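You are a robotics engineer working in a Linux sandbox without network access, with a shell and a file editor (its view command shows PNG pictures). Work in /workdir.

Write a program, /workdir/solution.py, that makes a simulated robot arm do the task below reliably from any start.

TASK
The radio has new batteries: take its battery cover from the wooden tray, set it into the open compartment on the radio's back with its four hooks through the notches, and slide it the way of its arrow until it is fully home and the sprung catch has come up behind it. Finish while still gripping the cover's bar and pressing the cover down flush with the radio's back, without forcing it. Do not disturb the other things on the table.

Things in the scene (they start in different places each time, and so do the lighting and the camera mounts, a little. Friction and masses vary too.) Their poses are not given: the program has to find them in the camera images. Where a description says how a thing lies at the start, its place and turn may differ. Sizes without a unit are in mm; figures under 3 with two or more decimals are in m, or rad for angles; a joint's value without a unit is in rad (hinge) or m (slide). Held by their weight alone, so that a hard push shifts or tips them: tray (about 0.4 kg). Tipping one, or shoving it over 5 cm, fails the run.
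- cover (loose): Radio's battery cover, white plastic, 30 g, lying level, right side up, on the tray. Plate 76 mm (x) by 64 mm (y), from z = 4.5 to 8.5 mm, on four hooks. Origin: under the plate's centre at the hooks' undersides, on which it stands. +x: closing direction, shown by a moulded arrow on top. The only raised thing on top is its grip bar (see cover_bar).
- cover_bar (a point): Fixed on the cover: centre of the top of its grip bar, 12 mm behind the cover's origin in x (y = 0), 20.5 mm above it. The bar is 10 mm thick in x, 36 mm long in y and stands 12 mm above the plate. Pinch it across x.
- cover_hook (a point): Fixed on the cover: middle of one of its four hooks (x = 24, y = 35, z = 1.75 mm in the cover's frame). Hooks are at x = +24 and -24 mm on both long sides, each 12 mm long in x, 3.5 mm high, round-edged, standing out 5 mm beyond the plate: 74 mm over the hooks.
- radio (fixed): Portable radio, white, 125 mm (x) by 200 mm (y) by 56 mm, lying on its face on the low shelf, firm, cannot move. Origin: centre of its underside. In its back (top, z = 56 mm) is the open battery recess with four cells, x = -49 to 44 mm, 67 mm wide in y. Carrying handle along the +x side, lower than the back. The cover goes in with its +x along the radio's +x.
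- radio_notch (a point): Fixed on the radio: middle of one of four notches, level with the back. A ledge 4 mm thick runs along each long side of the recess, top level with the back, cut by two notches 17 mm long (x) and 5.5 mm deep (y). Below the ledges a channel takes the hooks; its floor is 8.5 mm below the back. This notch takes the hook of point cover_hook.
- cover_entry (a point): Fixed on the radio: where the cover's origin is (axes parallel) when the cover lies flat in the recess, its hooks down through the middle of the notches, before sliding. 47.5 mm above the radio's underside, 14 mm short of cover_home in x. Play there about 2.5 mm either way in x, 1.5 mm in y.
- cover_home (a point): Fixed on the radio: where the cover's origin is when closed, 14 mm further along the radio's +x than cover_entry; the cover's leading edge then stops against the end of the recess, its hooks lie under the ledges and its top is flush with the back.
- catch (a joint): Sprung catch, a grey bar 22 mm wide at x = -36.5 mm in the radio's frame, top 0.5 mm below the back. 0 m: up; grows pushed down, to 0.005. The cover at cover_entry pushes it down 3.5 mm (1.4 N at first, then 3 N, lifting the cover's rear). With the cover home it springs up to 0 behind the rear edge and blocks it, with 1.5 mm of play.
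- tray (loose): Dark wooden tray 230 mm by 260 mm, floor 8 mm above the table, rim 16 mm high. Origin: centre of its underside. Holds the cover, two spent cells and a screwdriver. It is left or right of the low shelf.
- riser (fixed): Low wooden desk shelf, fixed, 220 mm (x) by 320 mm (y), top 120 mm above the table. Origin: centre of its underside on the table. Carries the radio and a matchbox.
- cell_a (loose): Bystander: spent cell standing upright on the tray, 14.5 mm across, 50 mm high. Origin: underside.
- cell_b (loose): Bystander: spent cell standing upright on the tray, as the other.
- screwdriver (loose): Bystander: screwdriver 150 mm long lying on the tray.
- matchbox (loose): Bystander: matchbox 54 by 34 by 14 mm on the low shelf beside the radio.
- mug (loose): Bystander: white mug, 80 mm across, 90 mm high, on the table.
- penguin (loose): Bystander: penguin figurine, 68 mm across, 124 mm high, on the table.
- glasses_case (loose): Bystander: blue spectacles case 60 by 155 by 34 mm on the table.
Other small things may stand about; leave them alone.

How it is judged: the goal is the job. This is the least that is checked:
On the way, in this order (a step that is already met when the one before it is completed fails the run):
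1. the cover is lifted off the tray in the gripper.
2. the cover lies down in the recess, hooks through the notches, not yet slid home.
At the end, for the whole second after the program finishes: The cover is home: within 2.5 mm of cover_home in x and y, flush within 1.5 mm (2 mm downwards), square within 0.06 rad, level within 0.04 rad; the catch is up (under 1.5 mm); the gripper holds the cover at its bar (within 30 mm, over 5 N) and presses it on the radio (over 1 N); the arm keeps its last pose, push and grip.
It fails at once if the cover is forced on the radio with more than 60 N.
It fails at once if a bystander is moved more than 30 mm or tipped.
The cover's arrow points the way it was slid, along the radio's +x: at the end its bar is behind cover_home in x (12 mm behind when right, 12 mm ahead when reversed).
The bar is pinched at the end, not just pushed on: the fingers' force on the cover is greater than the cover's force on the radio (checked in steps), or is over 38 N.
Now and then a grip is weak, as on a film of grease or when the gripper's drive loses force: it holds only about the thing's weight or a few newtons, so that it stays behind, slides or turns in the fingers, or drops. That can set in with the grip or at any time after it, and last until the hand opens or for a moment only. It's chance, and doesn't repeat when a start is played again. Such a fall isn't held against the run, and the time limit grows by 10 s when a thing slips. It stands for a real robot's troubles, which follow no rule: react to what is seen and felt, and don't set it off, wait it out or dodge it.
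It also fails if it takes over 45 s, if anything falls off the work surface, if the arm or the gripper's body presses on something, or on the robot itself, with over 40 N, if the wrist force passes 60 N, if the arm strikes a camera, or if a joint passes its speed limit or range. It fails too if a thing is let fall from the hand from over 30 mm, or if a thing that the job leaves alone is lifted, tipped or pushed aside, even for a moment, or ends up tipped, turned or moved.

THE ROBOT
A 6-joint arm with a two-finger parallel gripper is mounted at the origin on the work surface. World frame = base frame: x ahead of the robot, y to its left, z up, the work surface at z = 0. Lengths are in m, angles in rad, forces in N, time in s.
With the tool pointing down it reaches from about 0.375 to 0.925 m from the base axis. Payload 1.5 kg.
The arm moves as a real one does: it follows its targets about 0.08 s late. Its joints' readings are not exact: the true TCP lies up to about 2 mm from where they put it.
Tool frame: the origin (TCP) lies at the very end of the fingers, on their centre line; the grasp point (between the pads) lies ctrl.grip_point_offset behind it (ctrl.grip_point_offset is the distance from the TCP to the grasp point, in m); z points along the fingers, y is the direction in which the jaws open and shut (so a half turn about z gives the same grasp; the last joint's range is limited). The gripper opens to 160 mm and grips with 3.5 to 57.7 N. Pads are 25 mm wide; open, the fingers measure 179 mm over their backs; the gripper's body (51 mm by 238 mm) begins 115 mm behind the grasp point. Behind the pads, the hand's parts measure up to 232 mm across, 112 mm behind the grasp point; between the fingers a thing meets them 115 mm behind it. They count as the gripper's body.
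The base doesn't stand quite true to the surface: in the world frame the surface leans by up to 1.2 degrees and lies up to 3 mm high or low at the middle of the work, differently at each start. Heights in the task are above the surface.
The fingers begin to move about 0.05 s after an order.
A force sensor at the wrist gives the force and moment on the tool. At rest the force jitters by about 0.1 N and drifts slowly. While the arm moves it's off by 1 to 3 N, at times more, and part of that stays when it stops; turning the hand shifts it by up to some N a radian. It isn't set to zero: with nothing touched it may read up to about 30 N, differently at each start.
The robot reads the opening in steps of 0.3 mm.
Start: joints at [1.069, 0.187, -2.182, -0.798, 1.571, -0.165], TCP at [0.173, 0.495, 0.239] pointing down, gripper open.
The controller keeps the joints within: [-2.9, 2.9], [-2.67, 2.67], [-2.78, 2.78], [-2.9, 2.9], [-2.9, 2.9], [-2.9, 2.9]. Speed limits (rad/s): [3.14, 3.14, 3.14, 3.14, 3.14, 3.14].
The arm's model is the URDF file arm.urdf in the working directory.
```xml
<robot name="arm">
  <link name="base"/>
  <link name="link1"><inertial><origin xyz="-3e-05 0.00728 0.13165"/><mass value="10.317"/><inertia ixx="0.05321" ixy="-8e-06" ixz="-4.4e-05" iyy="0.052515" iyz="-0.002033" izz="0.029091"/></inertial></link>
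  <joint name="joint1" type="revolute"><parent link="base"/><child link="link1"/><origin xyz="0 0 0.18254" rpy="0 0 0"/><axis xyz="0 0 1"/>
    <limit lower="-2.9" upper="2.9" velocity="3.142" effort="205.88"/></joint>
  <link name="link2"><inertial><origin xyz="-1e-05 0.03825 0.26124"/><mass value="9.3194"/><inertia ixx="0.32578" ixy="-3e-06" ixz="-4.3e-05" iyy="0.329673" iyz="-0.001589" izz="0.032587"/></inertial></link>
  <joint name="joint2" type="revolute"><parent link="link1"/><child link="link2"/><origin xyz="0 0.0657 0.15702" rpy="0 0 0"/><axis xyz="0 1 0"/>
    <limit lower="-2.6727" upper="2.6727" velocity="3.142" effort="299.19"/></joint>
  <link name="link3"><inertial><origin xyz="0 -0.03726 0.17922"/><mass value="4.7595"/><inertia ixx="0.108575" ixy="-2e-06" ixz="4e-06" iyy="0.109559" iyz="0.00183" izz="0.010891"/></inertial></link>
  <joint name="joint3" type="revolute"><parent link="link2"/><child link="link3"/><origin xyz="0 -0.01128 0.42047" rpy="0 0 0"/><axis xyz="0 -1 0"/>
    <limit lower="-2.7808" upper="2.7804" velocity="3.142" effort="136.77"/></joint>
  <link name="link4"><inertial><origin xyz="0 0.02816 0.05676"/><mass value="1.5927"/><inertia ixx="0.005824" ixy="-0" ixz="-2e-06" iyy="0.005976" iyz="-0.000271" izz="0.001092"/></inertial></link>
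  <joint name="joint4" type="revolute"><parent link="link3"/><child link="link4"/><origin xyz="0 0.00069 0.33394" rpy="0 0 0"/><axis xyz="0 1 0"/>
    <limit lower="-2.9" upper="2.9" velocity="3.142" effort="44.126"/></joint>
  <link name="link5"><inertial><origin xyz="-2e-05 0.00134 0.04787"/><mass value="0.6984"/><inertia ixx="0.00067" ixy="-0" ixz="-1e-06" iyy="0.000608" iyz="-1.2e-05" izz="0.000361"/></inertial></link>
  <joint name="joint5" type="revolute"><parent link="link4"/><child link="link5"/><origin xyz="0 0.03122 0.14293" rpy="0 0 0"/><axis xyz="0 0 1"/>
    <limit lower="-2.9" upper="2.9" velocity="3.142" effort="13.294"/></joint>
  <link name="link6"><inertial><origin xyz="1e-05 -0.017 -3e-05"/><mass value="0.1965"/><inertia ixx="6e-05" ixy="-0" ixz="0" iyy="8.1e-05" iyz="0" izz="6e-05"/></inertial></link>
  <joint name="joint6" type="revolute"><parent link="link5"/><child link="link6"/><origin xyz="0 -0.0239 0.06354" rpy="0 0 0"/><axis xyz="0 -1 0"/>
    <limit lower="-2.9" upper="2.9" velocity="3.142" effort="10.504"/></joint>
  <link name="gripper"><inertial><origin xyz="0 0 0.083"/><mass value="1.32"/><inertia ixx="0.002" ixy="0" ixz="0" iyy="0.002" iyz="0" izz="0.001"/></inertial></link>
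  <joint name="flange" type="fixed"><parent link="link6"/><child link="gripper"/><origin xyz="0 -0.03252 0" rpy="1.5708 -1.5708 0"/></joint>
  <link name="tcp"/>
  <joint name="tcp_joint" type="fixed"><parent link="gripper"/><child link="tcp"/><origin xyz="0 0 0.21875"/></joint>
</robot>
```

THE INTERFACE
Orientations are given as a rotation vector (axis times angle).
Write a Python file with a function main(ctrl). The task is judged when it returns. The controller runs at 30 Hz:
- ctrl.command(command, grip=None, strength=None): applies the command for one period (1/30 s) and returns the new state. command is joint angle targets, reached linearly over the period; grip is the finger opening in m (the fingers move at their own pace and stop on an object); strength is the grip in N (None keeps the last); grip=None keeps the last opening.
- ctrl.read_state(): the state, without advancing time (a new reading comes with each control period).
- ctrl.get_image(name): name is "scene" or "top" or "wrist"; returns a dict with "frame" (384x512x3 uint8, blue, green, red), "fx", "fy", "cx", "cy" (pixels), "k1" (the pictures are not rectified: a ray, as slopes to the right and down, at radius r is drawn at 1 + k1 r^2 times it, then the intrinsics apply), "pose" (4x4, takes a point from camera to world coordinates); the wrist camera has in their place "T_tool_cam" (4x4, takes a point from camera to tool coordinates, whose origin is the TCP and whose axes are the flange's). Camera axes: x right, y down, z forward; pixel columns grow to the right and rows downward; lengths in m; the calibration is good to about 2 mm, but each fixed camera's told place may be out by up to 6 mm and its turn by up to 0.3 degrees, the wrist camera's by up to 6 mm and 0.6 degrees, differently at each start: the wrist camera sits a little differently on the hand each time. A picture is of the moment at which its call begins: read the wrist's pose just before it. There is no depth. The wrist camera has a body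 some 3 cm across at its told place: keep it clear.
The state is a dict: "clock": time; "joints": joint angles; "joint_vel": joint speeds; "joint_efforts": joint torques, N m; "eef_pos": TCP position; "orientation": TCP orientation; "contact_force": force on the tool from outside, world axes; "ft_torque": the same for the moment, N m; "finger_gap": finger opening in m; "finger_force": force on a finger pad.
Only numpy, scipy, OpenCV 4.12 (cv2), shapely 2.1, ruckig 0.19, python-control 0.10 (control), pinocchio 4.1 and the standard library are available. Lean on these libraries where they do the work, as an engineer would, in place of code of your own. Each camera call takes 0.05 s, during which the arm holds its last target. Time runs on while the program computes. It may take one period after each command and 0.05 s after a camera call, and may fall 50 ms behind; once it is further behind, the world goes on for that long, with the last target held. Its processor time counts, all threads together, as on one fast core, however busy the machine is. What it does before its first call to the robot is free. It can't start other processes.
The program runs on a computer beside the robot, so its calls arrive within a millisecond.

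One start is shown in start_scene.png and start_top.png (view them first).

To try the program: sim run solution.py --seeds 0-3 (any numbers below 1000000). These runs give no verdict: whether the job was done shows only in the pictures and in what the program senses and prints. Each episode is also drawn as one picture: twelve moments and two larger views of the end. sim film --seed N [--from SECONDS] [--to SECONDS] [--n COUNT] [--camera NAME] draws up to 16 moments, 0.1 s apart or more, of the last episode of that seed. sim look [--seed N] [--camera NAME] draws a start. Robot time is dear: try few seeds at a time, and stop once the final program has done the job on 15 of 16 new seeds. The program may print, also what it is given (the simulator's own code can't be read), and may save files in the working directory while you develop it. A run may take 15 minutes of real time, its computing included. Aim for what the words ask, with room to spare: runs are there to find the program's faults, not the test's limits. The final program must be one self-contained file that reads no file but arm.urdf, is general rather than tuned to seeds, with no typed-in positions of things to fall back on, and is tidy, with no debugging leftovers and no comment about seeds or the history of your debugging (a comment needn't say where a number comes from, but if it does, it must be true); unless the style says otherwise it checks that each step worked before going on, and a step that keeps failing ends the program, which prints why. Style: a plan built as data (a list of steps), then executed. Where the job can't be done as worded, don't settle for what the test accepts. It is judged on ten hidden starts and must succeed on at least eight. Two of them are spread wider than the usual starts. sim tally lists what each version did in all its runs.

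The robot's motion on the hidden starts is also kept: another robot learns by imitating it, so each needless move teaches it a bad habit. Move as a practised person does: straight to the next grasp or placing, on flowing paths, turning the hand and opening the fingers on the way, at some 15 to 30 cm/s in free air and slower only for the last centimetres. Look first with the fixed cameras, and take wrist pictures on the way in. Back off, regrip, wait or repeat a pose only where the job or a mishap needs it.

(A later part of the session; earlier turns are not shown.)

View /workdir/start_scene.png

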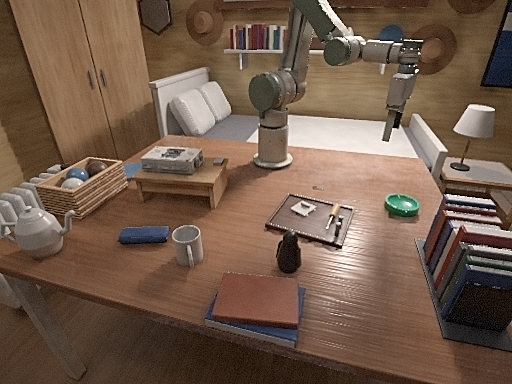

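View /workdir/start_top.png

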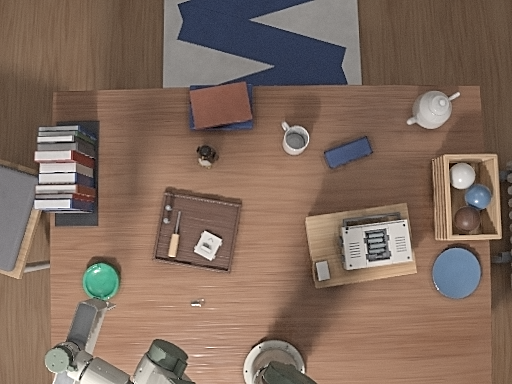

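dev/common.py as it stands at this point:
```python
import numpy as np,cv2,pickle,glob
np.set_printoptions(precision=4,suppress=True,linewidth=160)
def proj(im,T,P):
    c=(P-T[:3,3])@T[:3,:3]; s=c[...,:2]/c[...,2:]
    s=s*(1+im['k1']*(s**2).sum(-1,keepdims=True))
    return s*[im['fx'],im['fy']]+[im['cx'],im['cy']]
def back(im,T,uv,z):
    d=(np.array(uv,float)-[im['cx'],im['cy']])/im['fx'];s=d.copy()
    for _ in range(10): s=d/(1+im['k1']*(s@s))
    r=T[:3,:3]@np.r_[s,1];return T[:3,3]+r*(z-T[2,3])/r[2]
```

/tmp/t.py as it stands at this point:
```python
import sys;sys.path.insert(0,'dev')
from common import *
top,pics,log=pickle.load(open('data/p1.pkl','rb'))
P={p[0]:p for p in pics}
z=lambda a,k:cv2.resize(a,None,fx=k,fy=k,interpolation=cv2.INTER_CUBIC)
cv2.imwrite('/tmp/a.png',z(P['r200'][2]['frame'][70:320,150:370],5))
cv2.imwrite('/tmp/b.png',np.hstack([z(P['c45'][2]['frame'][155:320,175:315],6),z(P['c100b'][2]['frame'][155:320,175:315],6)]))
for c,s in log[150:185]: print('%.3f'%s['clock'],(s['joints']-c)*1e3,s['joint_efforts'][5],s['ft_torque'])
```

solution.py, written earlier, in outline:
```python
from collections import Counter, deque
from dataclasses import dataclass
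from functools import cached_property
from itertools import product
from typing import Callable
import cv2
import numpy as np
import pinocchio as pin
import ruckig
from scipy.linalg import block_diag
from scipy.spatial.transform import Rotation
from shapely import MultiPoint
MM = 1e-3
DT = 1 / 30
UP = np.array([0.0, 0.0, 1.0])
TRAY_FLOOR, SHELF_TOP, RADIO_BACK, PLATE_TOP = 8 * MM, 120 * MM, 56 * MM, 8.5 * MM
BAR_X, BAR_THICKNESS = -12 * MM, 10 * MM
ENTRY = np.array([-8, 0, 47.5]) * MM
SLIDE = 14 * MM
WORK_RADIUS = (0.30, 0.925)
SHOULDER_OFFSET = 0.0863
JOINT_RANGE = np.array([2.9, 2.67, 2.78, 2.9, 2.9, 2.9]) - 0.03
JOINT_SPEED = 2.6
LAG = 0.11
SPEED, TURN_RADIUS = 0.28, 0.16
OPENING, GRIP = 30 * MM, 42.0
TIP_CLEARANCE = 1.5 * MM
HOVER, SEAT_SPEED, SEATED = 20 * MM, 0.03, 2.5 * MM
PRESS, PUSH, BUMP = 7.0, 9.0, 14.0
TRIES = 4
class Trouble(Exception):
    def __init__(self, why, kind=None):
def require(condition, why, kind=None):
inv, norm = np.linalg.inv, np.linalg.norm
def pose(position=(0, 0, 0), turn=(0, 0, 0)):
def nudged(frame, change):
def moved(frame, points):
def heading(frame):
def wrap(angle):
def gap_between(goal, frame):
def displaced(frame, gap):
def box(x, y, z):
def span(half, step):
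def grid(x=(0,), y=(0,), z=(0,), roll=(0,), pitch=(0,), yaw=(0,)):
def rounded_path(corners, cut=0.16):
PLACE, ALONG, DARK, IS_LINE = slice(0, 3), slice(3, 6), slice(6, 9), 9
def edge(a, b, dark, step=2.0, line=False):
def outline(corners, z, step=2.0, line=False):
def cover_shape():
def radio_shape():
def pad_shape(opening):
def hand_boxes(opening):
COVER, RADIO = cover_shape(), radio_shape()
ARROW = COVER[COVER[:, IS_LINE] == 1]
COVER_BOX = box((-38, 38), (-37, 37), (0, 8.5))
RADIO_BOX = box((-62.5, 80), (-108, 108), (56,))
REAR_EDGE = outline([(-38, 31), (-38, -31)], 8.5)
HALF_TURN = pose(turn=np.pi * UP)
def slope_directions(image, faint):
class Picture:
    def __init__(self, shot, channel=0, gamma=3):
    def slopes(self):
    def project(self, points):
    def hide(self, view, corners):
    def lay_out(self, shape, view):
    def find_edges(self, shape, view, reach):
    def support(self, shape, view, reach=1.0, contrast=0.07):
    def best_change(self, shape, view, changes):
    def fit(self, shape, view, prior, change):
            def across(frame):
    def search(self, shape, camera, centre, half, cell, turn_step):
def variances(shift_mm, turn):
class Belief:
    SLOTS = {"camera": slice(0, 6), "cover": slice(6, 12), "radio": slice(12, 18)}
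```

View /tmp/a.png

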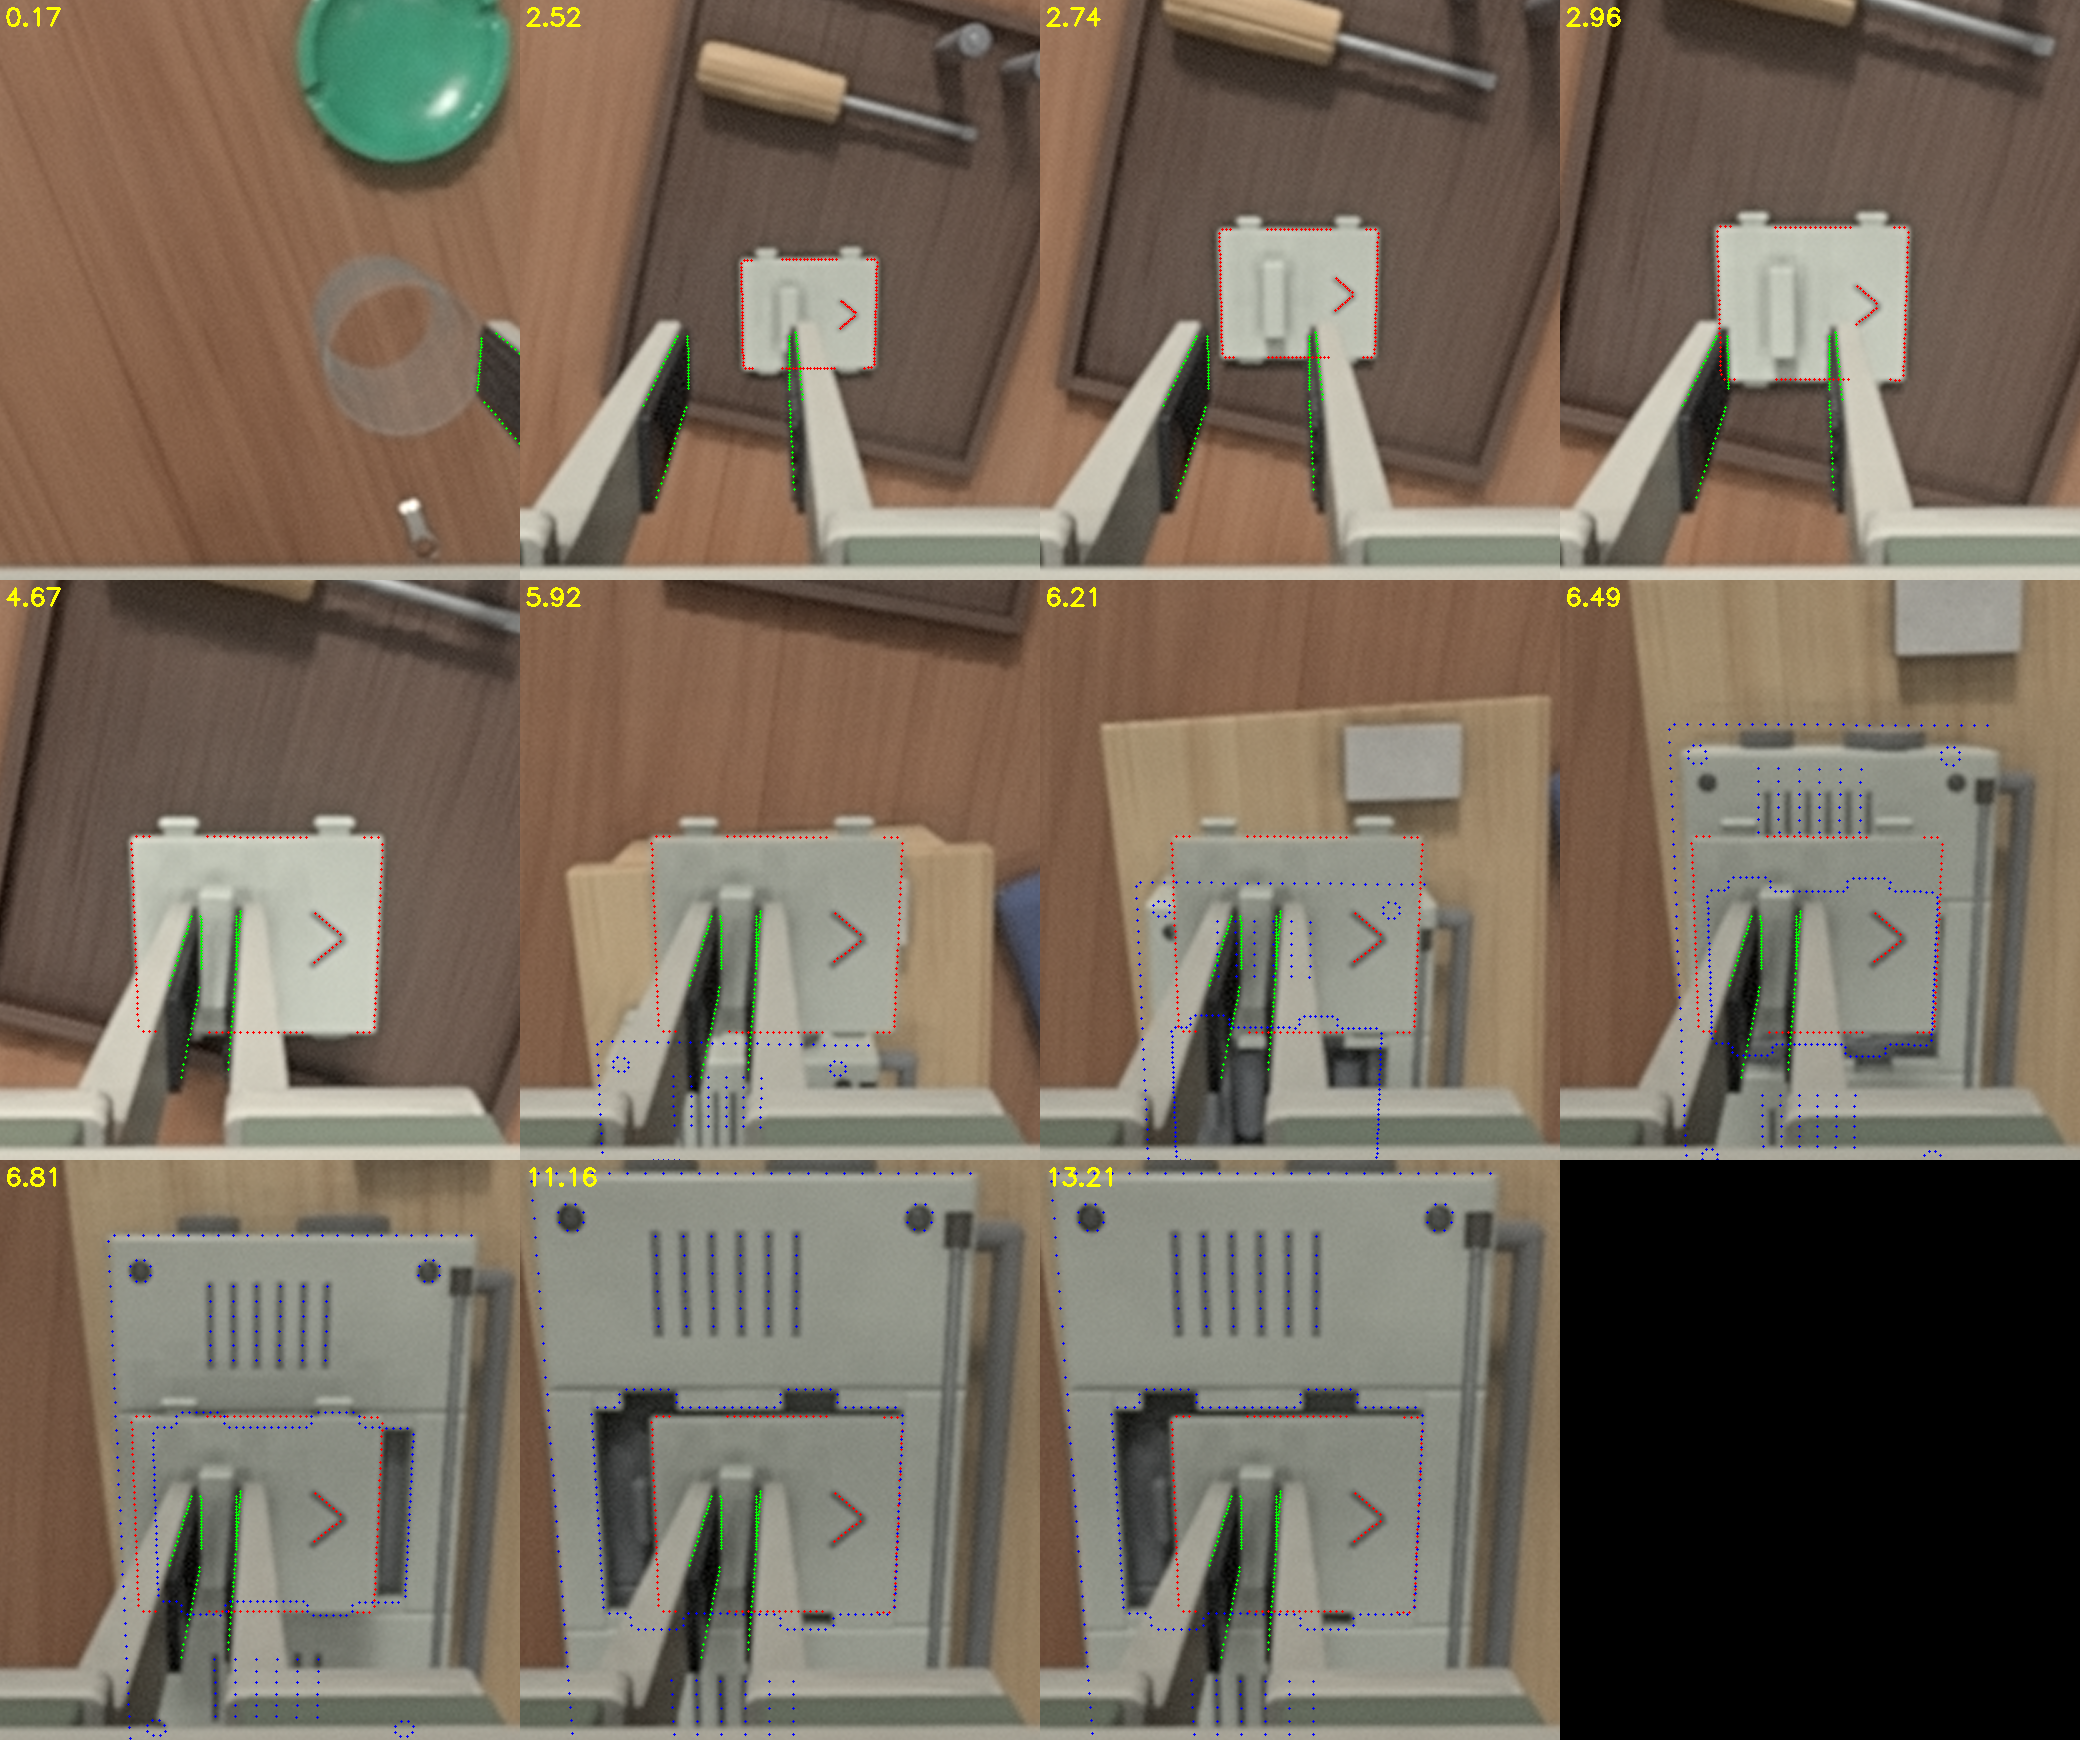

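```bash
cd /workdir; python3 dev/show.py 0 2.8 | awk '$1<9.65 || $1=="PIC" || $1=="sd"' | sed 's/aim \[ 0.0  0.0  0.0\]//; s/\[-0.0  0.0  0.0\]//' | awk 'NR<45 && NR%2==0 || $1=="PIC" || $1=="sd" || ($1>6.4 && NR%2==0) || NR%5==0'
```

View /workdir/pics/film_4_1.png

```text
PIC 2.52 ('cam', array([-0.1, -0.0, -0.1, -0.1,  0.5, -0.0])) ('cov', array([ 2.6, -6.3, -2.2, -5.4,  0.5,  6.3])) ('rad', array([ 0.1,  0.6,  0.0, -5.4,  0.4,  0.0])) 
   sd [  1.0   0.9   0.5   3.9   4.1   2.6   0.7   1.1   2.2  10.2  11.6   5.8   8.1   8.1   3.8  10.2  11.7  50.0]
PIC 2.74 ('cam', array([ 0.1,  0.2,  0.1,  0.9, -0.7,  0.5])) ('cov', array([-0.1, -0.4, -0.5, -1.7, -1.2,  0.3])) ('rad', array([-0.1,  0.2,  0.2, -1.7, -1.1,  0.0])) 
   sd [  0.8   0.8   0.5   3.5   3.4   2.6   0.5   0.8   1.5   9.4  11.1   4.3   8.1   8.1   3.7   9.4  11.2  50.0]
2.83 reach  v0.34 [-14.5   2.4 101.3]   load [-4.6 -0.4  4.2] M [ -6.4 -44.1  -3.9] gap 30.0 ff 0.0
2.86 reach  v0.27 [-18.0   1.3  93.0]   load [ 4.9  1.2  7.8] M [-23.8  52.3  -4.5] gap 30.0 ff 0.0
2.92 reach  v0.21 [-10.6   0.3  83.4]   load [-4.9 -1.9 -4.4] M [  5.2 -49.6  -3.8] gap 30.0 ff 0.0
PIC 2.96 ('cam', array([ 0.1,  0.3,  0.1,  1.3, -0.7,  0.4])) ('cov', array([-0.2, -0.2, -0.1, -0.2, -0.7,  0.1])) ('rad', array([-0.1,  0.0,  0.0, -0.2, -0.6,  0.0])) 
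   sd [  0.6   0.7   0.5   2.7   2.5   2.6   0.4   0.7   1.1   9.0  10.7   3.7   8.1   8.1   3.6   9.0  10.8  50.0]
3.04 reach  v0.25 [-13.3  -0.5  54.7] [-0.0 -0.0  0.0]  load [-2.8 -0.5  4.2] M [ -2.5 -28.7  -4.1] gap 30.0 ff 0.0
3.11 reach  v0.10 [-14.0  -0.7  46.5] [-0.0 -0.0  0.0]  load [ 2.5  0.6 -1.1] M [-13.8  24.2  -3.9] gap 30.0 ff 0.0
3.14 reach  v0.14 [-10.7  -0.6  43.1] [-0.0 -0.0  0.0]  load [-4.2 -1.1 -3.2] M [ -1.6 -39.5  -4.1] gap 30.0 ff 0.0
3.17 reach  v0.16 [-11.2  -1.2  37.9] [-0.0 -0.0  0.0]  load [-0.7  0.7 -0.7] M [-15.8  -5.9  -3.0] gap 30.0 ff 0.0
3.24 reach  v0.15 [-13.5  -0.9  27.3] [-0.0 -0.0  0.0]  load [ 0.1 -0.4  2.2] M [-11.8   3.2  -4.1] gap 30.0 ff 0.0
3.31 reach  v0.10 [-13.8  -0.5  20.2] [-0.0 -0.0  0.0]  load [ 0.5 -0.9  0.6] M [-6.6  4.8 -4.2] gap 30.0 ff 0.0
3.38 reach  v0.07 [-13.3  -1.0  15.1] [-0.0 -0.0  0.0]  load [ 0.4  0.4  0.6] M [-13.7   3.7  -4.6] gap 30.0 ff 0.0
3.44 reach  v0.04 [-12.7  -0.7  12.0] [-0.0 -0.0  0.0]  load [-0.1 -0.2 -0.3] M [-8.9  0.1 -3.9] gap 30.0 ff 0.0
3.48 reach  v0.03 [-12.4  -0.8  11.0] [-0.0 -0.0  0.0]  load [ 2.8 -0.9 -7.1] M [12.5 80.8 -4.0] gap 30.0 ff 4.7
3.51 reach  v0.02 [-11.6  -0.9  11.0] [-0.0 -0.0  0.0]  load [ 2.1 -0.9 -5.9] M [13.3 56.8 -5.3] gap 30.0 ff 3.1
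3.58 reach  v0.00 [-10.8  -1.1  11.0] [-0.0 -0.0  0.0]  load [ 0.9 -0.3 -5.4] M [ 0.4 43.2 -6.0] gap 30.0 ff 3.2
3.64 reach  v0.00 [-10.8  -1.2  11.1] [-0.0 -0.0  0.0]  load [ 0.7 -0.4 -4.4] M [ 1.2 39.9 -4.1] gap 30.0 ff 2.7
3.71 reach  v0.00 [-10.8  -1.2  11.1] [-0.0 -0.0  0.0]  load [ 0.7 -0.4 -3.8] M [ 0.2 37.1 -4.8] gap 30.0 ff 2.4
3.77 reach  v0.00 [-10.8  -1.1  11.1] [-0.0 -0.0  0.0]  load [ 0.7 -0.3 -4.1] M [-0.3 38.1 -4.4] gap 30.0 ff 2.5
3.81 reach  v0.00 [-10.8  -1.1  11.1] [-0.0 -0.0  0.0]  load [ 0.8 -0.1 -3.9] M [-7.3 36.0 -5.1] gap 30.0 ff 2.4
3.84 reach  v0.00 [-10.8  -1.1  11.1] [-0.0 -0.0  0.0]  load [ 0.7  0.1 -4.0] M [-12.5  35.8  -5.2] gap 30.0 ff 2.4
3.91 reach  v0.00 [-10.8  -1.1  11.1] [-0.0 -0.0  0.0]  load [ 0.7  0.3 -3.8] M [-18.6  32.2  -4.6] gap 30.0 ff 2.3
3.98 pinch  v0.00 [-10.8  -1.1  11.1] [-0.0 -0.0  0.0]  load [ 0.5  0.5 -3.5] M [-25.5  27.8  -4.5] gap 30.0 ff 2.2
4.04 pinch  v0.01 [-10.9  -0.8  11.0] [-0.0 -0.0  0.0]  load [ 1.4 -0.0 -4.3] M [-11.7  49.3  -3.0] gap 25.6 ff 2.6
4.11 pinch  v0.01 [-10.5  -0.5  11.1] [-0.0 -0.0  0.0]  load [-1.6 -0.1 -1.9] M [-11.7 -19.0  -4.1] gap 14.3 ff 2.6
4.14 pinch  v0.00 [-10.5  -0.5  11.1] [-0.0 -0.0  0.0]  load [-1.3  0.1 -2.7] M [-12.7 -13.8  -0.9] gap 9.9 ff 43.6
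4.31 carry  v0.00 [  66.1  389.7 -159.7] [  0.0  -2.8 106.6]  load [-2.2  0.3 -3.3] M [-19.0 -39.5  -4.1] gap 9.5 ff 43.6
4.47 carry  v0.11 [  60.2  390.3 -153.8] [   2.7   12.3  106.7]  load [ 0.7 -0.1  3.5] M [-11.0   6.9  -3.8] gap 9.5 ff 43.0
4.64 carry  v0.24 [  61.2  390.0 -121.1] [   2.3    9.6  106.7]  load [-0.5  0.3  2.0] M [-10.8   1.5  -4.3] gap 9.5 ff 42.9
PIC 4.67 ('cam', array([-0.1,  0.2, -0.0,  0.0,  0.6,  2.0])) ('cov', array([ 0.2,  0.0, -0.2,  0.0, -0.5, -1.2])) ('rad', array([-0.0,  0.0,  0.3, -0.4, -0.3,  0.0])) 
   sd [  0.6   0.7   0.5   2.3   2.4   2.2   0.2   0.6   0.8   8.8   2.0   1.8   8.1   8.1   3.5   8.6  10.8  50.0]
4.79 carry  v0.30 [ 65.6 390.4 -77.6] [  1.1  -5.5 107.6]  load [-4.5 -1.7 -6.3] M [  4.3 -52.5  -3.8] gap 9.5 ff 42.9
4.96 carry  v0.31 [ 60.7 387.3 -34.9] [   2.3    5.2  100.6]  load [ 1.2  0.2 -0.5] M [-7.7  2.1 -5.2] gap 9.5 ff 42.9
5.12 carry  v0.28 [  58.5  372.8    9.6] [  2.3   4.0  88.9]  load [-0.4 -0.1 -0.0] M [-4.3 -0.6 -4.1] gap 9.5 ff 42.9
5.29 carry  v0.28 [  54.2  344.3   46.3] [  1.9   1.9  73.8]  load [ 0.5  0.1 -0.1] M [-7.2  0.3 -4.2] gap 9.5 ff 42.9
5.46 carry  v0.28 [  47.7  304.0   68.7] [  1.5   1.5  56.0]  load [-0.1 -0.0 -0.2] M [-9.0  2.3 -5.0] gap 9.5 ff 42.9
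5.62 carry  v0.28 [  40.0  258.8   77.3] [  1.8   2.8  38.3]  load [ 0.5 -0.3  0.0] M [-10.9   2.1  -4.7] gap 9.5 ff 42.9
5.79 carry  v0.28 [  32.0  213.0   78.1] [  2.1   3.7  22.7]  load [-0.1 -0.2  0.6] M [-10.2   1.2  -4.8] gap 9.5 ff 42.9
PIC 5.92 ('cam', array([-0.0,  0.0, -0.0,  0.0,  0.1,  0.2])) ('cov', array([-0.1,  0.0,  0.3,  0.1, -1.9, -0.1])) ('rad', array([-0.1,  0.2,  0.4, -1.7, -0.4,  0.0])) 
   sd [  0.6   0.7   0.5   2.3   2.4   2.1   0.2   0.6   0.7   8.5   2.0   1.8   8.1   8.1   3.4   8.4  10.8  50.0]
6.11 carry  v0.28 [  19.2  131.0   76.2] [ 5.8  2.6  7.5]  load [-1.4 -4.8 -0.0] M [ 25.6 -12.6  -4.9] gap 9.5 ff 43.0
PIC 6.21 ('cam', array([-0.0,  0.0,  0.0, -0.0,  0.0,  0.1])) ('cov', array([-0.0,  0.0,  0.0,  0.0, -1.2, -0.0])) ('rad', array([-0.0,  0.1,  0.4, -1.1, -0.3,  0.0])) 
   sd [  0.6   0.7   0.5   2.3   2.4   2.0   0.2   0.6   0.7   8.2   2.0   1.8   8.1   8.1   3.3   8.2  10.8  50.0]
6.42 carry  v0.32 [  5.5  48.4  66.1] [ 2.6  4.3  1.4]  load [-0.1  2.4 -0.9] M [-38.9   9.3  -6.5] gap 9.5 ff 42.9
6.46 carry  v0.26 [  3.6  40.3  63.9] [ 1.5  5.6 -0.1]  load [ 1.9  3.5  0.6] M [-43.7  21.5  -5.9] gap 9.5 ff 42.9
PIC 6.49 ('cam', array([ 0.0,  0.0,  0.0, -0.0,  0.0, -0.0])) ('cov', array([ 0.0,  0.0,  0.0,  0.0,  0.0, -0.0])) ('rad', array([ 0.0,  0.0,  0.0, -0.0,  0.0,  0.0])) 
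   sd [  0.6   0.7   0.5   2.3   2.4   2.0   0.2   0.6   0.7   8.2   2.0   1.8   8.1   8.1   3.3   8.2  10.8  50.0]
6.58 carry  v0.21 [  1.2  18.9  54.7] [ 1.9  3.9 -1.9]  load [-0.0  4.1 -0.4] M [-54.5  -3.4  -7.0] gap 9.5 ff 42.9
6.64 carry  v0.09 [  0.3  13.6  49.5] [ 4.1  3.5  1.2]  load [ 0.8 -2.7  0.1] M [10.2  9.3 -5.6] gap 9.5 ff 43.0
6.71 carry  v0.17 [  0.9   5.4  44.0] [-0.2 -0.5  0.6]  load [ 0.8  2.6 -2.0] M [-28.9   2.5  -5.8] gap 9.5 ff 42.9
6.74 carry  v0.16 [-0.3  2.4 39.8] [-0.5  1.4 -0.9]  load [ 1.6  2.6  0.0] M [-33.7  18.8  -5.3] gap 9.5 ff 42.9
6.78 carry  v0.13 [-0.3  1.4 35.8] [ 1.0  1.6 -0.7]  load [ 0.1  0.4  1.1] M [-21.0   1.9  -5.2] gap 9.5 ff 42.9
PIC 6.81 ('cam', array([-0.0,  0.0, -0.1,  0.1,  0.4,  0.2])) ('cov', array([ 0.2,  0.0,  0.0,  0.0,  4.4, -0.1])) ('rad', array([ 4.9, -9.7, -2.3,  5.1, -1.8,  2.3])) 
   sd [ 0.5  0.7  0.5  2.2  2.4  1.9  0.2  0.6  0.6  4.8  2.0  1.7  0.5  0.6  0.7  4.3  8.5  2.8]
6.89 carry  v0.09 [-4.1 11.8 26.8] [ 2.6  5.3 -1.7]  load [-0.9  0.5  1.3] M [-16.7  -4.3  -5.4] gap 9.5 ff 42.9
6.96 carry  v0.04 [-3.8 11.9 23.7] [ 3.6  5.4  0.6]  load [ 1.2 -2.8  0.3] M [ 6.5 12.2 -6.2] gap 9.5 ff 43.0
7.03 seat   v0.09 [-1.6  7.3 22.0] [ 0.2  1.3  1.0] aim [-0.8  2.4 20.1] load [-0.6  1.1 -1.2] M [-14.6  -0.6  -5.2] gap 9.5 ff 42.9
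7.06 seat   v0.08 [-1.6  5.1 20.5] [ 0.5  2.1  0.5] aim [-0.5  1.6 19.4] load [-0.3  1.9  0.6] M [-17.7   4.6  -5.1] gap 9.5 ff 42.9
7.09 seat   v0.06 [-1.3  3.5 19.3] [ 0.9  2.2  0.3] aim [-0.4  1.1 18.7] load [ 0.2  1.1  0.9] M [-18.2   4.7  -4.6] gap 9.5 ff 42.9
7.16 seat   v0.03 [-0.4  1.3 18.4] [ 0.3  0.6  0.0] aim [-0.2  0.5 17.3] load [-0.0 -0.5 -0.2] M [-15.1   0.9  -4.8] gap 9.5 ff 42.9
7.22 seat   v0.02 [  0.0   0.3  17.6] [-0.5 -0.4 -0.0] aim [-0.1  0.2 15.9] load [-0.1  0.2 -0.2] M [-14.4   2.5  -4.9] gap 9.5 ff 42.9
7.29 seat   v0.02 [  0.3   0.1  16.5] [-0.5 -0.7  0.2] aim [-0.0  0.1 14.5] load [ 0.0  0.0  0.2] M [-11.3   3.6  -5.4] gap 9.5 ff 42.9
7.36 seat   v0.02 [ 0.7 -0.4 15.7] [-1.5 -1.6  0.2] aim [-0.0  0.0 13.1] load [ 0.2 -0.0 -0.6] M [-13.0   2.4  -4.4] gap 9.5 ff 42.9
7.39 seat   v0.02 [ 0.8 -0.5 15.1] [-1.7 -1.8  0.2] aim [-0.0  0.0 12.4] load [-0.1  0.2 -0.3] M [-11.9   2.6  -5.3] gap 9.5 ff 42.9
7.42 seat   v0.02 [ 0.7 -0.4 14.3] [-1.5 -1.7  0.3] aim [-0.0  0.0 11.7] load [-0.1 -0.1 -0.1] M [-12.3   2.5  -4.8] gap 9.5 ff 42.9
7.49 seat   v0.03 [ 0.4 -0.1 12.4] [-0.7 -0.9  0.3] aim [-0.0  0.0 10.3] load [-0.0 -0.2  0.2] M [-11.2   3.1  -6.0] gap 9.5 ff 42.9
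7.56 seat   v0.02 [ 0.2 -0.0 10.7] [-0.3 -0.4  0.2] aim [-0.0  0.0  8.9] load [ 0.0 -0.1  0.4] M [-11.1   2.2  -5.0] gap 9.5 ff 42.9
7.62 seat   v0.02 [ 0.2 -0.0  9.2] [-0.2 -0.3  0.2] aim [-0.0  0.0  7.5] load [-0.0 -0.2  0.4] M [-12.5   3.3  -6.1] gap 9.5 ff 42.9
7.69 seat   v0.02 [ 0.2 -0.0  7.8] [-0.2 -0.3  0.1] aim [-0.0  0.0  6.1] load [-0.1  0.1  0.3] M [-11.8   3.2  -5.7] gap 9.5 ff 42.9
7.72 seat   v0.02 [ 0.2 -0.0  7.1] [-0.2 -0.3  0.1] aim [-0.0  0.0  5.4] load [-0.3 -0.0  0.2] M [-10.6   3.2  -5.6] gap 9.5 ff 42.9
7.76 seat   v0.02 [ 0.1 -0.0  6.4] [-0.1 -0.3  0.1] aim [-0.0  0.0  4.7] load [-0.3  0.3 -0.1] M [-11.4   2.5  -6.2] gap 9.5 ff 42.9
7.83 seat   v0.02 [ 0.1 -0.0  4.9] [-0.1 -0.2  0.0] aim [-0.0  0.0  3.3] load [-0.0 -0.4 -0.1] M [-10.4   3.2  -4.9] gap 9.5 ff 42.9
7.89 seat   v0.02 [ 0.1 -0.0  3.5] [-0.0 -0.1  0.0] aim [-0.0  0.0  2.1] load [-0.2 -0.1  0.4] M [-11.5   3.0  -4.5] gap 9.5 ff 42.9
7.96 seat   v0.02 [-0.0  0.1  2.1] [ 0.3  0.2  0.0] aim [-0.0  0.0  1.3] load [-0.3 -0.1  0.2] M [-10.8   3.1  -6.2] gap 9.5 ff 43.0
8.03 seat   v0.01 [ 0.2 -0.1  1.5] [-0.3 -0.4 -0.0] aim [-0.0  0.0  0.6] load [ 0.1 -0.6 -1.3] M [-1.9 12.4 -6.1] gap 9.5 ff 43.2
8.06 seat   v0.01 [ 0.3 -0.2  1.3] [-0.6 -0.7 -0.0] aim [-0.0  0.0  0.3] load [ 0.2 -0.7 -1.5] M [-1.6 12.4 -5.8] gap 9.5 ff 43.2
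8.09 seat   v0.01 [ 0.3 -0.3  1.1] [-0.7 -0.9 -0.0] aim [-0.0  0.0  0.1] load [ 0.1 -0.5 -1.6] M [-1.0 12.7 -6.4] gap 9.5 ff 43.3
8.16 seat   v0.01 [ 0.3 -0.3  0.6] [-0.7 -0.9 -0.0] aim [-0.0  0.0 -0.3] load [-0.1 -0.6 -1.7] M [-2.1 13.2 -6.3] gap 9.5 ff 43.3
8.22 seat   v0.01 [ 0.3 -0.2  0.2] [-0.7 -0.9 -0.0] aim [-0.0  0.0 -0.7] load [ 0.1 -0.6 -1.9] M [-0.2 14.1 -6.2] gap 9.5 ff 43.3
8.29 seat   v0.01 [ 0.3 -0.2 -0.2] [-0.8 -0.9 -0.0] aim [-0.0  0.0 -1.1] load [ 0.3 -0.6 -2.2] M [-1.9 14.5 -5.6] gap 9.5 ff 43.3
8.36 seat   v0.01 [ 0.3 -0.2 -0.6] [-0.7 -0.9  0.0] aim [-0.0  0.0 -1.5] load [ 0.2 -0.4 -2.2] M [-0.8 14.7 -5.5] gap 9.5 ff 43.4
8.39 seat   v0.01 [ 0.3 -0.2 -0.8] [-0.7 -0.8  0.1] aim [-0.0  0.0 -1.7] load [ 0.1 -0.4 -2.4] M [-2.1 13.9 -5.8] gap 9.5 ff 43.4
8.43 seat   v0.01 [ 0.3 -0.2 -1.0] [-0.7 -0.8  0.1] aim [-0.0  0.0 -1.9] load [ 0.2 -0.5 -2.4] M [-2.3 14.0 -6.2] gap 9.5 ff 43.4
8.49 seat   v0.01 [ 0.3 -0.2 -1.5] [-0.7 -0.8  0.0] aim [-0.0  0.0 -2.3] load [ 0.4 -1.1 -3.6] M [ 8.6 24.5 -6.6] gap 9.5 ff 43.5
8.56 seat   v0.00 [ 0.5 -0.4 -1.5] [-1.4 -1.4  0.0] aim [-0.0  0.0 -2.7] load [ 0.9 -1.3 -5.1] M [15.4 34.0 -8.4] gap 9.5 ff 43.8
8.62 seat   v0.00 [ 0.7 -0.6 -1.6] [-1.9 -2.1 -0.1] aim [-0.0  0.0 -2.9] load [ 1.0 -1.9 -6.9] M [28.3 43.6 -8.5] gap 9.5 ff 44.1
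8.69 seat   v0.00 [ 0.9 -0.7 -1.6] [-2.4 -2.5  0.0] aim [-0.0  0.0 -2.9] load [ 1.4 -1.9 -7.7] M [33.8 52.1 -8.0] gap 9.5 ff 44.3
8.72 seat   v0.00 [ 0.9 -0.8 -1.6] [-2.4 -2.6 -0.0] aim [-0.0  0.0 -2.9] load [ 1.1 -1.9 -7.5] M [30.1 46.5 -7.7] gap 9.5 ff 44.3
8.76 seat   v0.00 [ 0.9 -0.8 -1.6] [-2.4 -2.6  0.0] aim [-0.0  0.0 -2.9] load [ 1.1 -1.8 -7.4] M [27.7 44.5 -8.0] gap 9.5 ff 44.3
8.82 seat   v0.00 [ 0.9 -0.8 -1.6] [-2.4 -2.6  0.0] aim [-0.0  0.0 -2.9] load [ 1.2 -1.8 -7.4] M [28.7 44.9 -7.3] gap 9.5 ff 44.3
8.89 seat   v0.00 [ 0.9 -0.8 -1.6] [-2.4 -2.6 -0.0] aim [-0.0  0.0 -2.9] load [ 1.1 -1.7 -7.4] M [28.3 45.7 -7.6] gap 9.5 ff 44.3
8.96 seat   v0.00 [ 0.9 -0.8 -1.6] [-2.4 -2.6 -0.0] aim [-0.0  0.0 -2.9] load [ 1.2 -1.9 -7.4] M [29.5 44.8 -8.1] gap 9.5 ff 44.3
9.03 seat   v0.00 [ 0.9 -0.8 -1.6] [-2.4 -2.6  0.0] aim [-0.0  0.0 -2.9] load [ 1.1 -1.8 -7.4] M [28.4 44.9 -7.0] gap 9.5 ff 44.3
9.06 seat   v0.00 [ 0.9 -0.8 -1.6] [-2.4 -2.6 -0.0] aim [-0.0  0.0 -2.9] load [ 1.2 -1.8 -7.4] M [28.7 46.0 -8.3] gap 9.5 ff 44.3
9.09 seat   v0.00 [ 0.9 -0.8 -1.6] [-2.4 -2.6 -0.0] aim [-0.0  0.0 -2.9] load [ 1.2 -1.8 -7.4] M [29.0 45.5 -7.4] gap 9.5 ff 44.3
9.16 slide  v0.00 [ 0.9 -0.8 -1.6] [-2.4 -2.6 -0.0] aim [ 1.3  0.0 -2.9] load [ 1.3 -1.9 -7.7] M [32.9 49.1 -7.9] gap 9.5 ff 44.3
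9.22 slide  v0.01 [ 1.3 -1.0 -1.6] [-2.7 -2.7 -0.7] aim [ 2.7  0.1 -2.8] load [ 1.7 -2.4 -8.5] M [40.8 63.4 -8.5] gap 9.5 ff 44.5
9.29 slide  v0.02 [ 2.1 -1.6 -1.6] [-3.4 -2.3 -1.4] aim [ 4.0  0.1 -2.8] load [ 2.2 -2.0 -8.1] M [27.3 73.9 -7.0] gap 9.5 ff 44.6
9.36 slide  v0.02 [ 3.0 -1.7 -1.7] [-3.5 -1.2 -2.0] aim [ 5.3  0.2 -2.8] load [ 4.0 -2.7 -9.7] M [ 54.1 116.4 -11.7] gap 9.5 ff 44.9
9.39 slide  v0.02 [ 3.7 -1.7 -1.7] [-3.5 -1.3 -1.9] aim [ 6.0  0.2 -2.7] load [ 3.5 -2.6 -9.2] M [ 49.9 108.8 -11.3] gap 9.5 ff 44.9
9.43 slide  v0.02 [ 4.4 -1.7 -1.7] [-3.5 -1.2 -1.9] aim [ 6.7  0.2 -2.7] load [ 3.6 -2.7 -9.2] M [ 48.4 110.0  -9.4] gap 9.5 ff 44.9
9.49 slide  v0.02 [ 5.7 -1.7 -1.8] [-3.4 -1.1 -1.8] aim [ 8.0  0.3 -2.7] load [ 3.1 -2.1 -8.3] M [36.0 99.2 -8.3] gap 9.5 ff 44.7
9.56 slide  v0.02 [ 6.9 -1.7 -1.8] [-3.5 -1.0 -1.8] aim [ 9.3  0.3 -2.7] load [ 2.7 -1.8 -8.2] M [28.6 92.7 -7.7] gap 9.5 ff 44.6
9.62 slide  v0.02 [ 8.2 -1.7 -1.8] [-3.5 -0.9 -1.8] aim [10.7  0.4 -2.6] load [ 2.8 -1.4 -8.0] M [23.7 89.5 -7.4] gap 9.5 ff 44.6
PIC 11.16 ('cam', array([ 0.0,  0.0,  0.0, -0.0,  0.0, -0.0])) ('cov', array([ 0.0,  0.0,  0.0,  0.0,  0.0, -0.0])) ('rad', array([ 0.0,  0.0,  0.0, -0.0, -0.0,  0.0])) 
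   sd [ 0.5  0.7  0.5  2.2  2.4  1.9  0.2  0.6  0.6  4.8  2.0  1.7  0.5  0.6  0.7  4.3  8.5  2.8]
PIC 13.21 ('cam', array([ 0.0,  0.0,  0.0, -0.0,  0.0, -0.0])) ('cov', array([ 0.0,  0.0,  0.0,  0.0,  0.0, -0.0])) ('rad', array([ 0.0,  0.0,  0.0, -0.0, -0.0,  0.0])) 
   sd [ 0.5  0.7  0.5  2.2  2.4  1.9  0.2  0.6  0.6  4.8  2.0  1.7  0.5  0.6  0.7  4.3  8.5  2.8]
```

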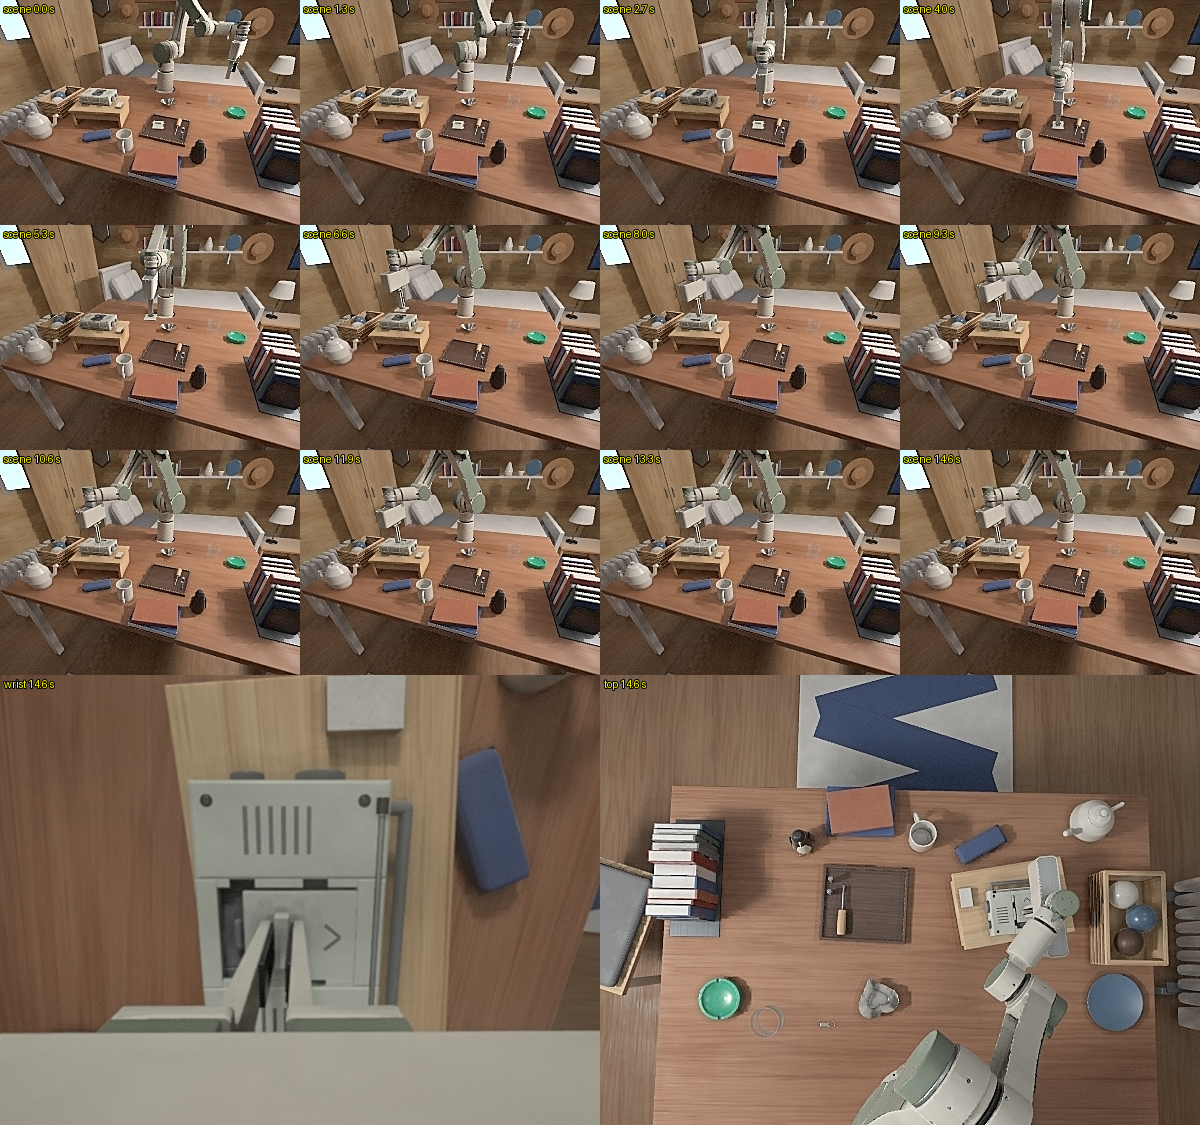

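```bash
cd /workdir; cat > dev/depth.py <<'E'
import sys;sys.path[:0]=['dev','.']
from common import *
import solution as S
np.set_printoptions(precision=2)
log=pickle.load(open(f'data/run_{sys.argv[1]}.pkl','rb'))
for i,e in enumerate(log):
  if e[0]=='img' and e[1]=='wrist' and e[4] and e[4]['held']:
    _,_,s,im,n=e;P=log[-1][-1]['poses'];T=S.pose(s['eef_pos'],s['orientation']);C=S.inv(P['camera'])
    out=[]
    for g in(2.2,3,4):
        pic=S.Picture(im,gamma=g)
        for b in S.hand_boxes(s['finger_gap']):pic.hide(C,b)
        V=C@P['cover'];pr=S.variances((5,5,5),(.003,.003,.01))
        c,_=pic.fit(S.COVER,V,pr,np.zeros(6));out+=['|',c[:3]*1e3,'%.2f'%pic.support(S.COVER,V)]
        pic.hide(V,S.COVER_BOX);V=C@S.inv(T)@P['radio']
        c,_=pic.fit(S.RADIO,V,S.variances((5,5,5),(.02,.02,.01)),np.zeros(6));out+=[(S.moved(S.nudged(np.eye(4),c),S.ENTRY)-S.ENTRY)*1e3]
    print('%.2f'%s['clock'],*out,'vis %.2f sup %.2f'%(pic.lay_out(S.RADIO,V)[2].mean(),pic.support(S.RADIO,V)),c[3:]*1e3)
E
python3 dev/depth.py 0; cat > /tmp/t.py <<'E'
import sys;sys.path[:0]=['dev','.']
from common import *
top,pics,log=pickle.load(open('data/p1.pkl','rb'))
for (c,a),(d,b) in zip(log,log[1:]):
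    if 11.9<b['clock']<12.6:print('%.2f'%b['clock'],(b['eef_pos']-a['eef_pos'])/(b['clock']-a['clock']),b['contact_force'])
E
python3 /tmp/t.py
```

```text
4.67 | [0.05 0.38 1.16] 1.00 [0. 0. 0.] | [0.06 0.09 0.34] 1.00 [0. 0. 0.] | [ 0.06 -0.21 -0.48] 1.00 [0. 0. 0.] vis 0.00 sup 0.00 [0. 0. 0.]
5.92 | [ 0.04 -0.16  0.03] 0.80 [ 0.06  2.26 -1.14] | [ 0.04 -0.25 -0.64] 0.84 [ 0.09  2.28 -1.15] | [ 0.07 -0.38 -1.38] 0.85 [ 0.13  2.29 -1.14] vis 0.02 sup 0.00 [-3.74  3.01  1.38]
6.21 | [-0.28  0.47  1.81] 0.82 [-0.08 -0.65 -0.77] | [-0.22  0.25  1.01] 0.82 [ 0.25  0.98 -0.85] | [-0.12 -0.03 -0.09] 0.82 [ 0.65  2.05 -1.72] vis 0.05 sup 0.13 [-3.32  1.7   0.95]
6.49 | [-1.01  1.32  5.51] 0.68 [ 0.3   0.06 -3.97] | [-1.01  1.19  5.04] 0.69 [ 0.27  0.02 -4.08] | [-1.01  1.05  4.53] 0.68 [ 0.14  0.84 -3.26] vis 0.20 sup 0.43 [ 2.12 -2.78  1.61]
6.81 | [-0.13  0.73  1.38] 0.86 [-0.02  0.01 -0.27] | [-0.17  0.54  0.87] 0.88 [ 0.15  0.06 -1.  ] | [-0.18  0.28  0.17] 0.89 [ 0.21  0.05 -1.11] vis 0.40 sup 0.89 [ -8.23 -23.96  -1.17]
11.16 | [-0.37 -0.32 -1.14] 0.80 [-0.21 -0.09 -1.81] | [-0.36 -0.54 -1.85] 0.86 [-0.04 -0.19 -1.09] | [-0.29 -0.66 -2.2 ] 0.91 [-0.41 -0.08 -2.15] vis 0.43 sup 0.95 [8.86 4.24 0.27]
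13.21 | [-0.19 -0.18 -0.51] 0.80 [-0.08 -0.15 -1.24] | [-0.41 -0.66 -2.42] 0.86 [ 0.19 -0.18 -0.56] | [-0.34 -0.8  -2.65] 0.86 [ 0.34 -0.16 -0.21] vis 0.43 sup 0.94 [ 2.9  18.74  0.02]
11.93 [0.0899 0.3741 0.0011] [  6.2169   7.5542 -15.4975]
11.97 [0.0826 0.3879 0.0011] [  5.2034   8.1469 -16.0836]
12.00 [0.0742 0.4028 0.0007] [  5.38     7.8595 -16.2892]
12.03 [0.0643 0.4143 0.0003] [  4.7121   7.975  -16.2604]
12.07 [0.0535 0.4229 0.    ] [  5.2555   8.7464 -15.8629]
12.15 [ 0.0298  0.4133 -0.0001] [  6.2537  20.4639 -15.7444]
12.18 [-0.0026  0.1222 -0.0024] [  3.3921   8.3774 -15.4322]
12.22 [ 0.0155  0.1369 -0.004 ] [  4.9287  -3.0702 -15.0051]
12.25 [ 0.0059  0.4158 -0.0064] [  6.173    7.6279 -16.0003]
12.28 [-0.0229  0.4768 -0.0008] [  3.9758  11.84   -16.4691]
12.32 [-0.0127  0.4163  0.0066] [  4.6705   9.2626 -15.6689]
12.35 [-0.0179  0.4231  0.0029] [  6.3287   9.2717 -15.7083]
12.38 [-0.048   0.4376 -0.0039] [  4.4373  10.3424 -16.1649]
12.42 [-0.0602  0.4215 -0.0038] [  3.3109  11.6319 -15.4836]
12.45 [-0.0617  0.3969 -0.0029] [  3.3588  10.0844 -14.6415]
12.48 [-0.0714  0.383  -0.0046] [  4.0312  10.6377 -15.2456]
12.52 [-0.0809  0.3712 -0.0046] [  3.9742  11.2778 -15.8317]
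12.55 [-0.0841  0.3515 -0.0038] [  4.0334  11.1534 -14.984 ]
12.58 [-0.085   0.3285 -0.003 ] [  4.272  10.543 -15.818]
```

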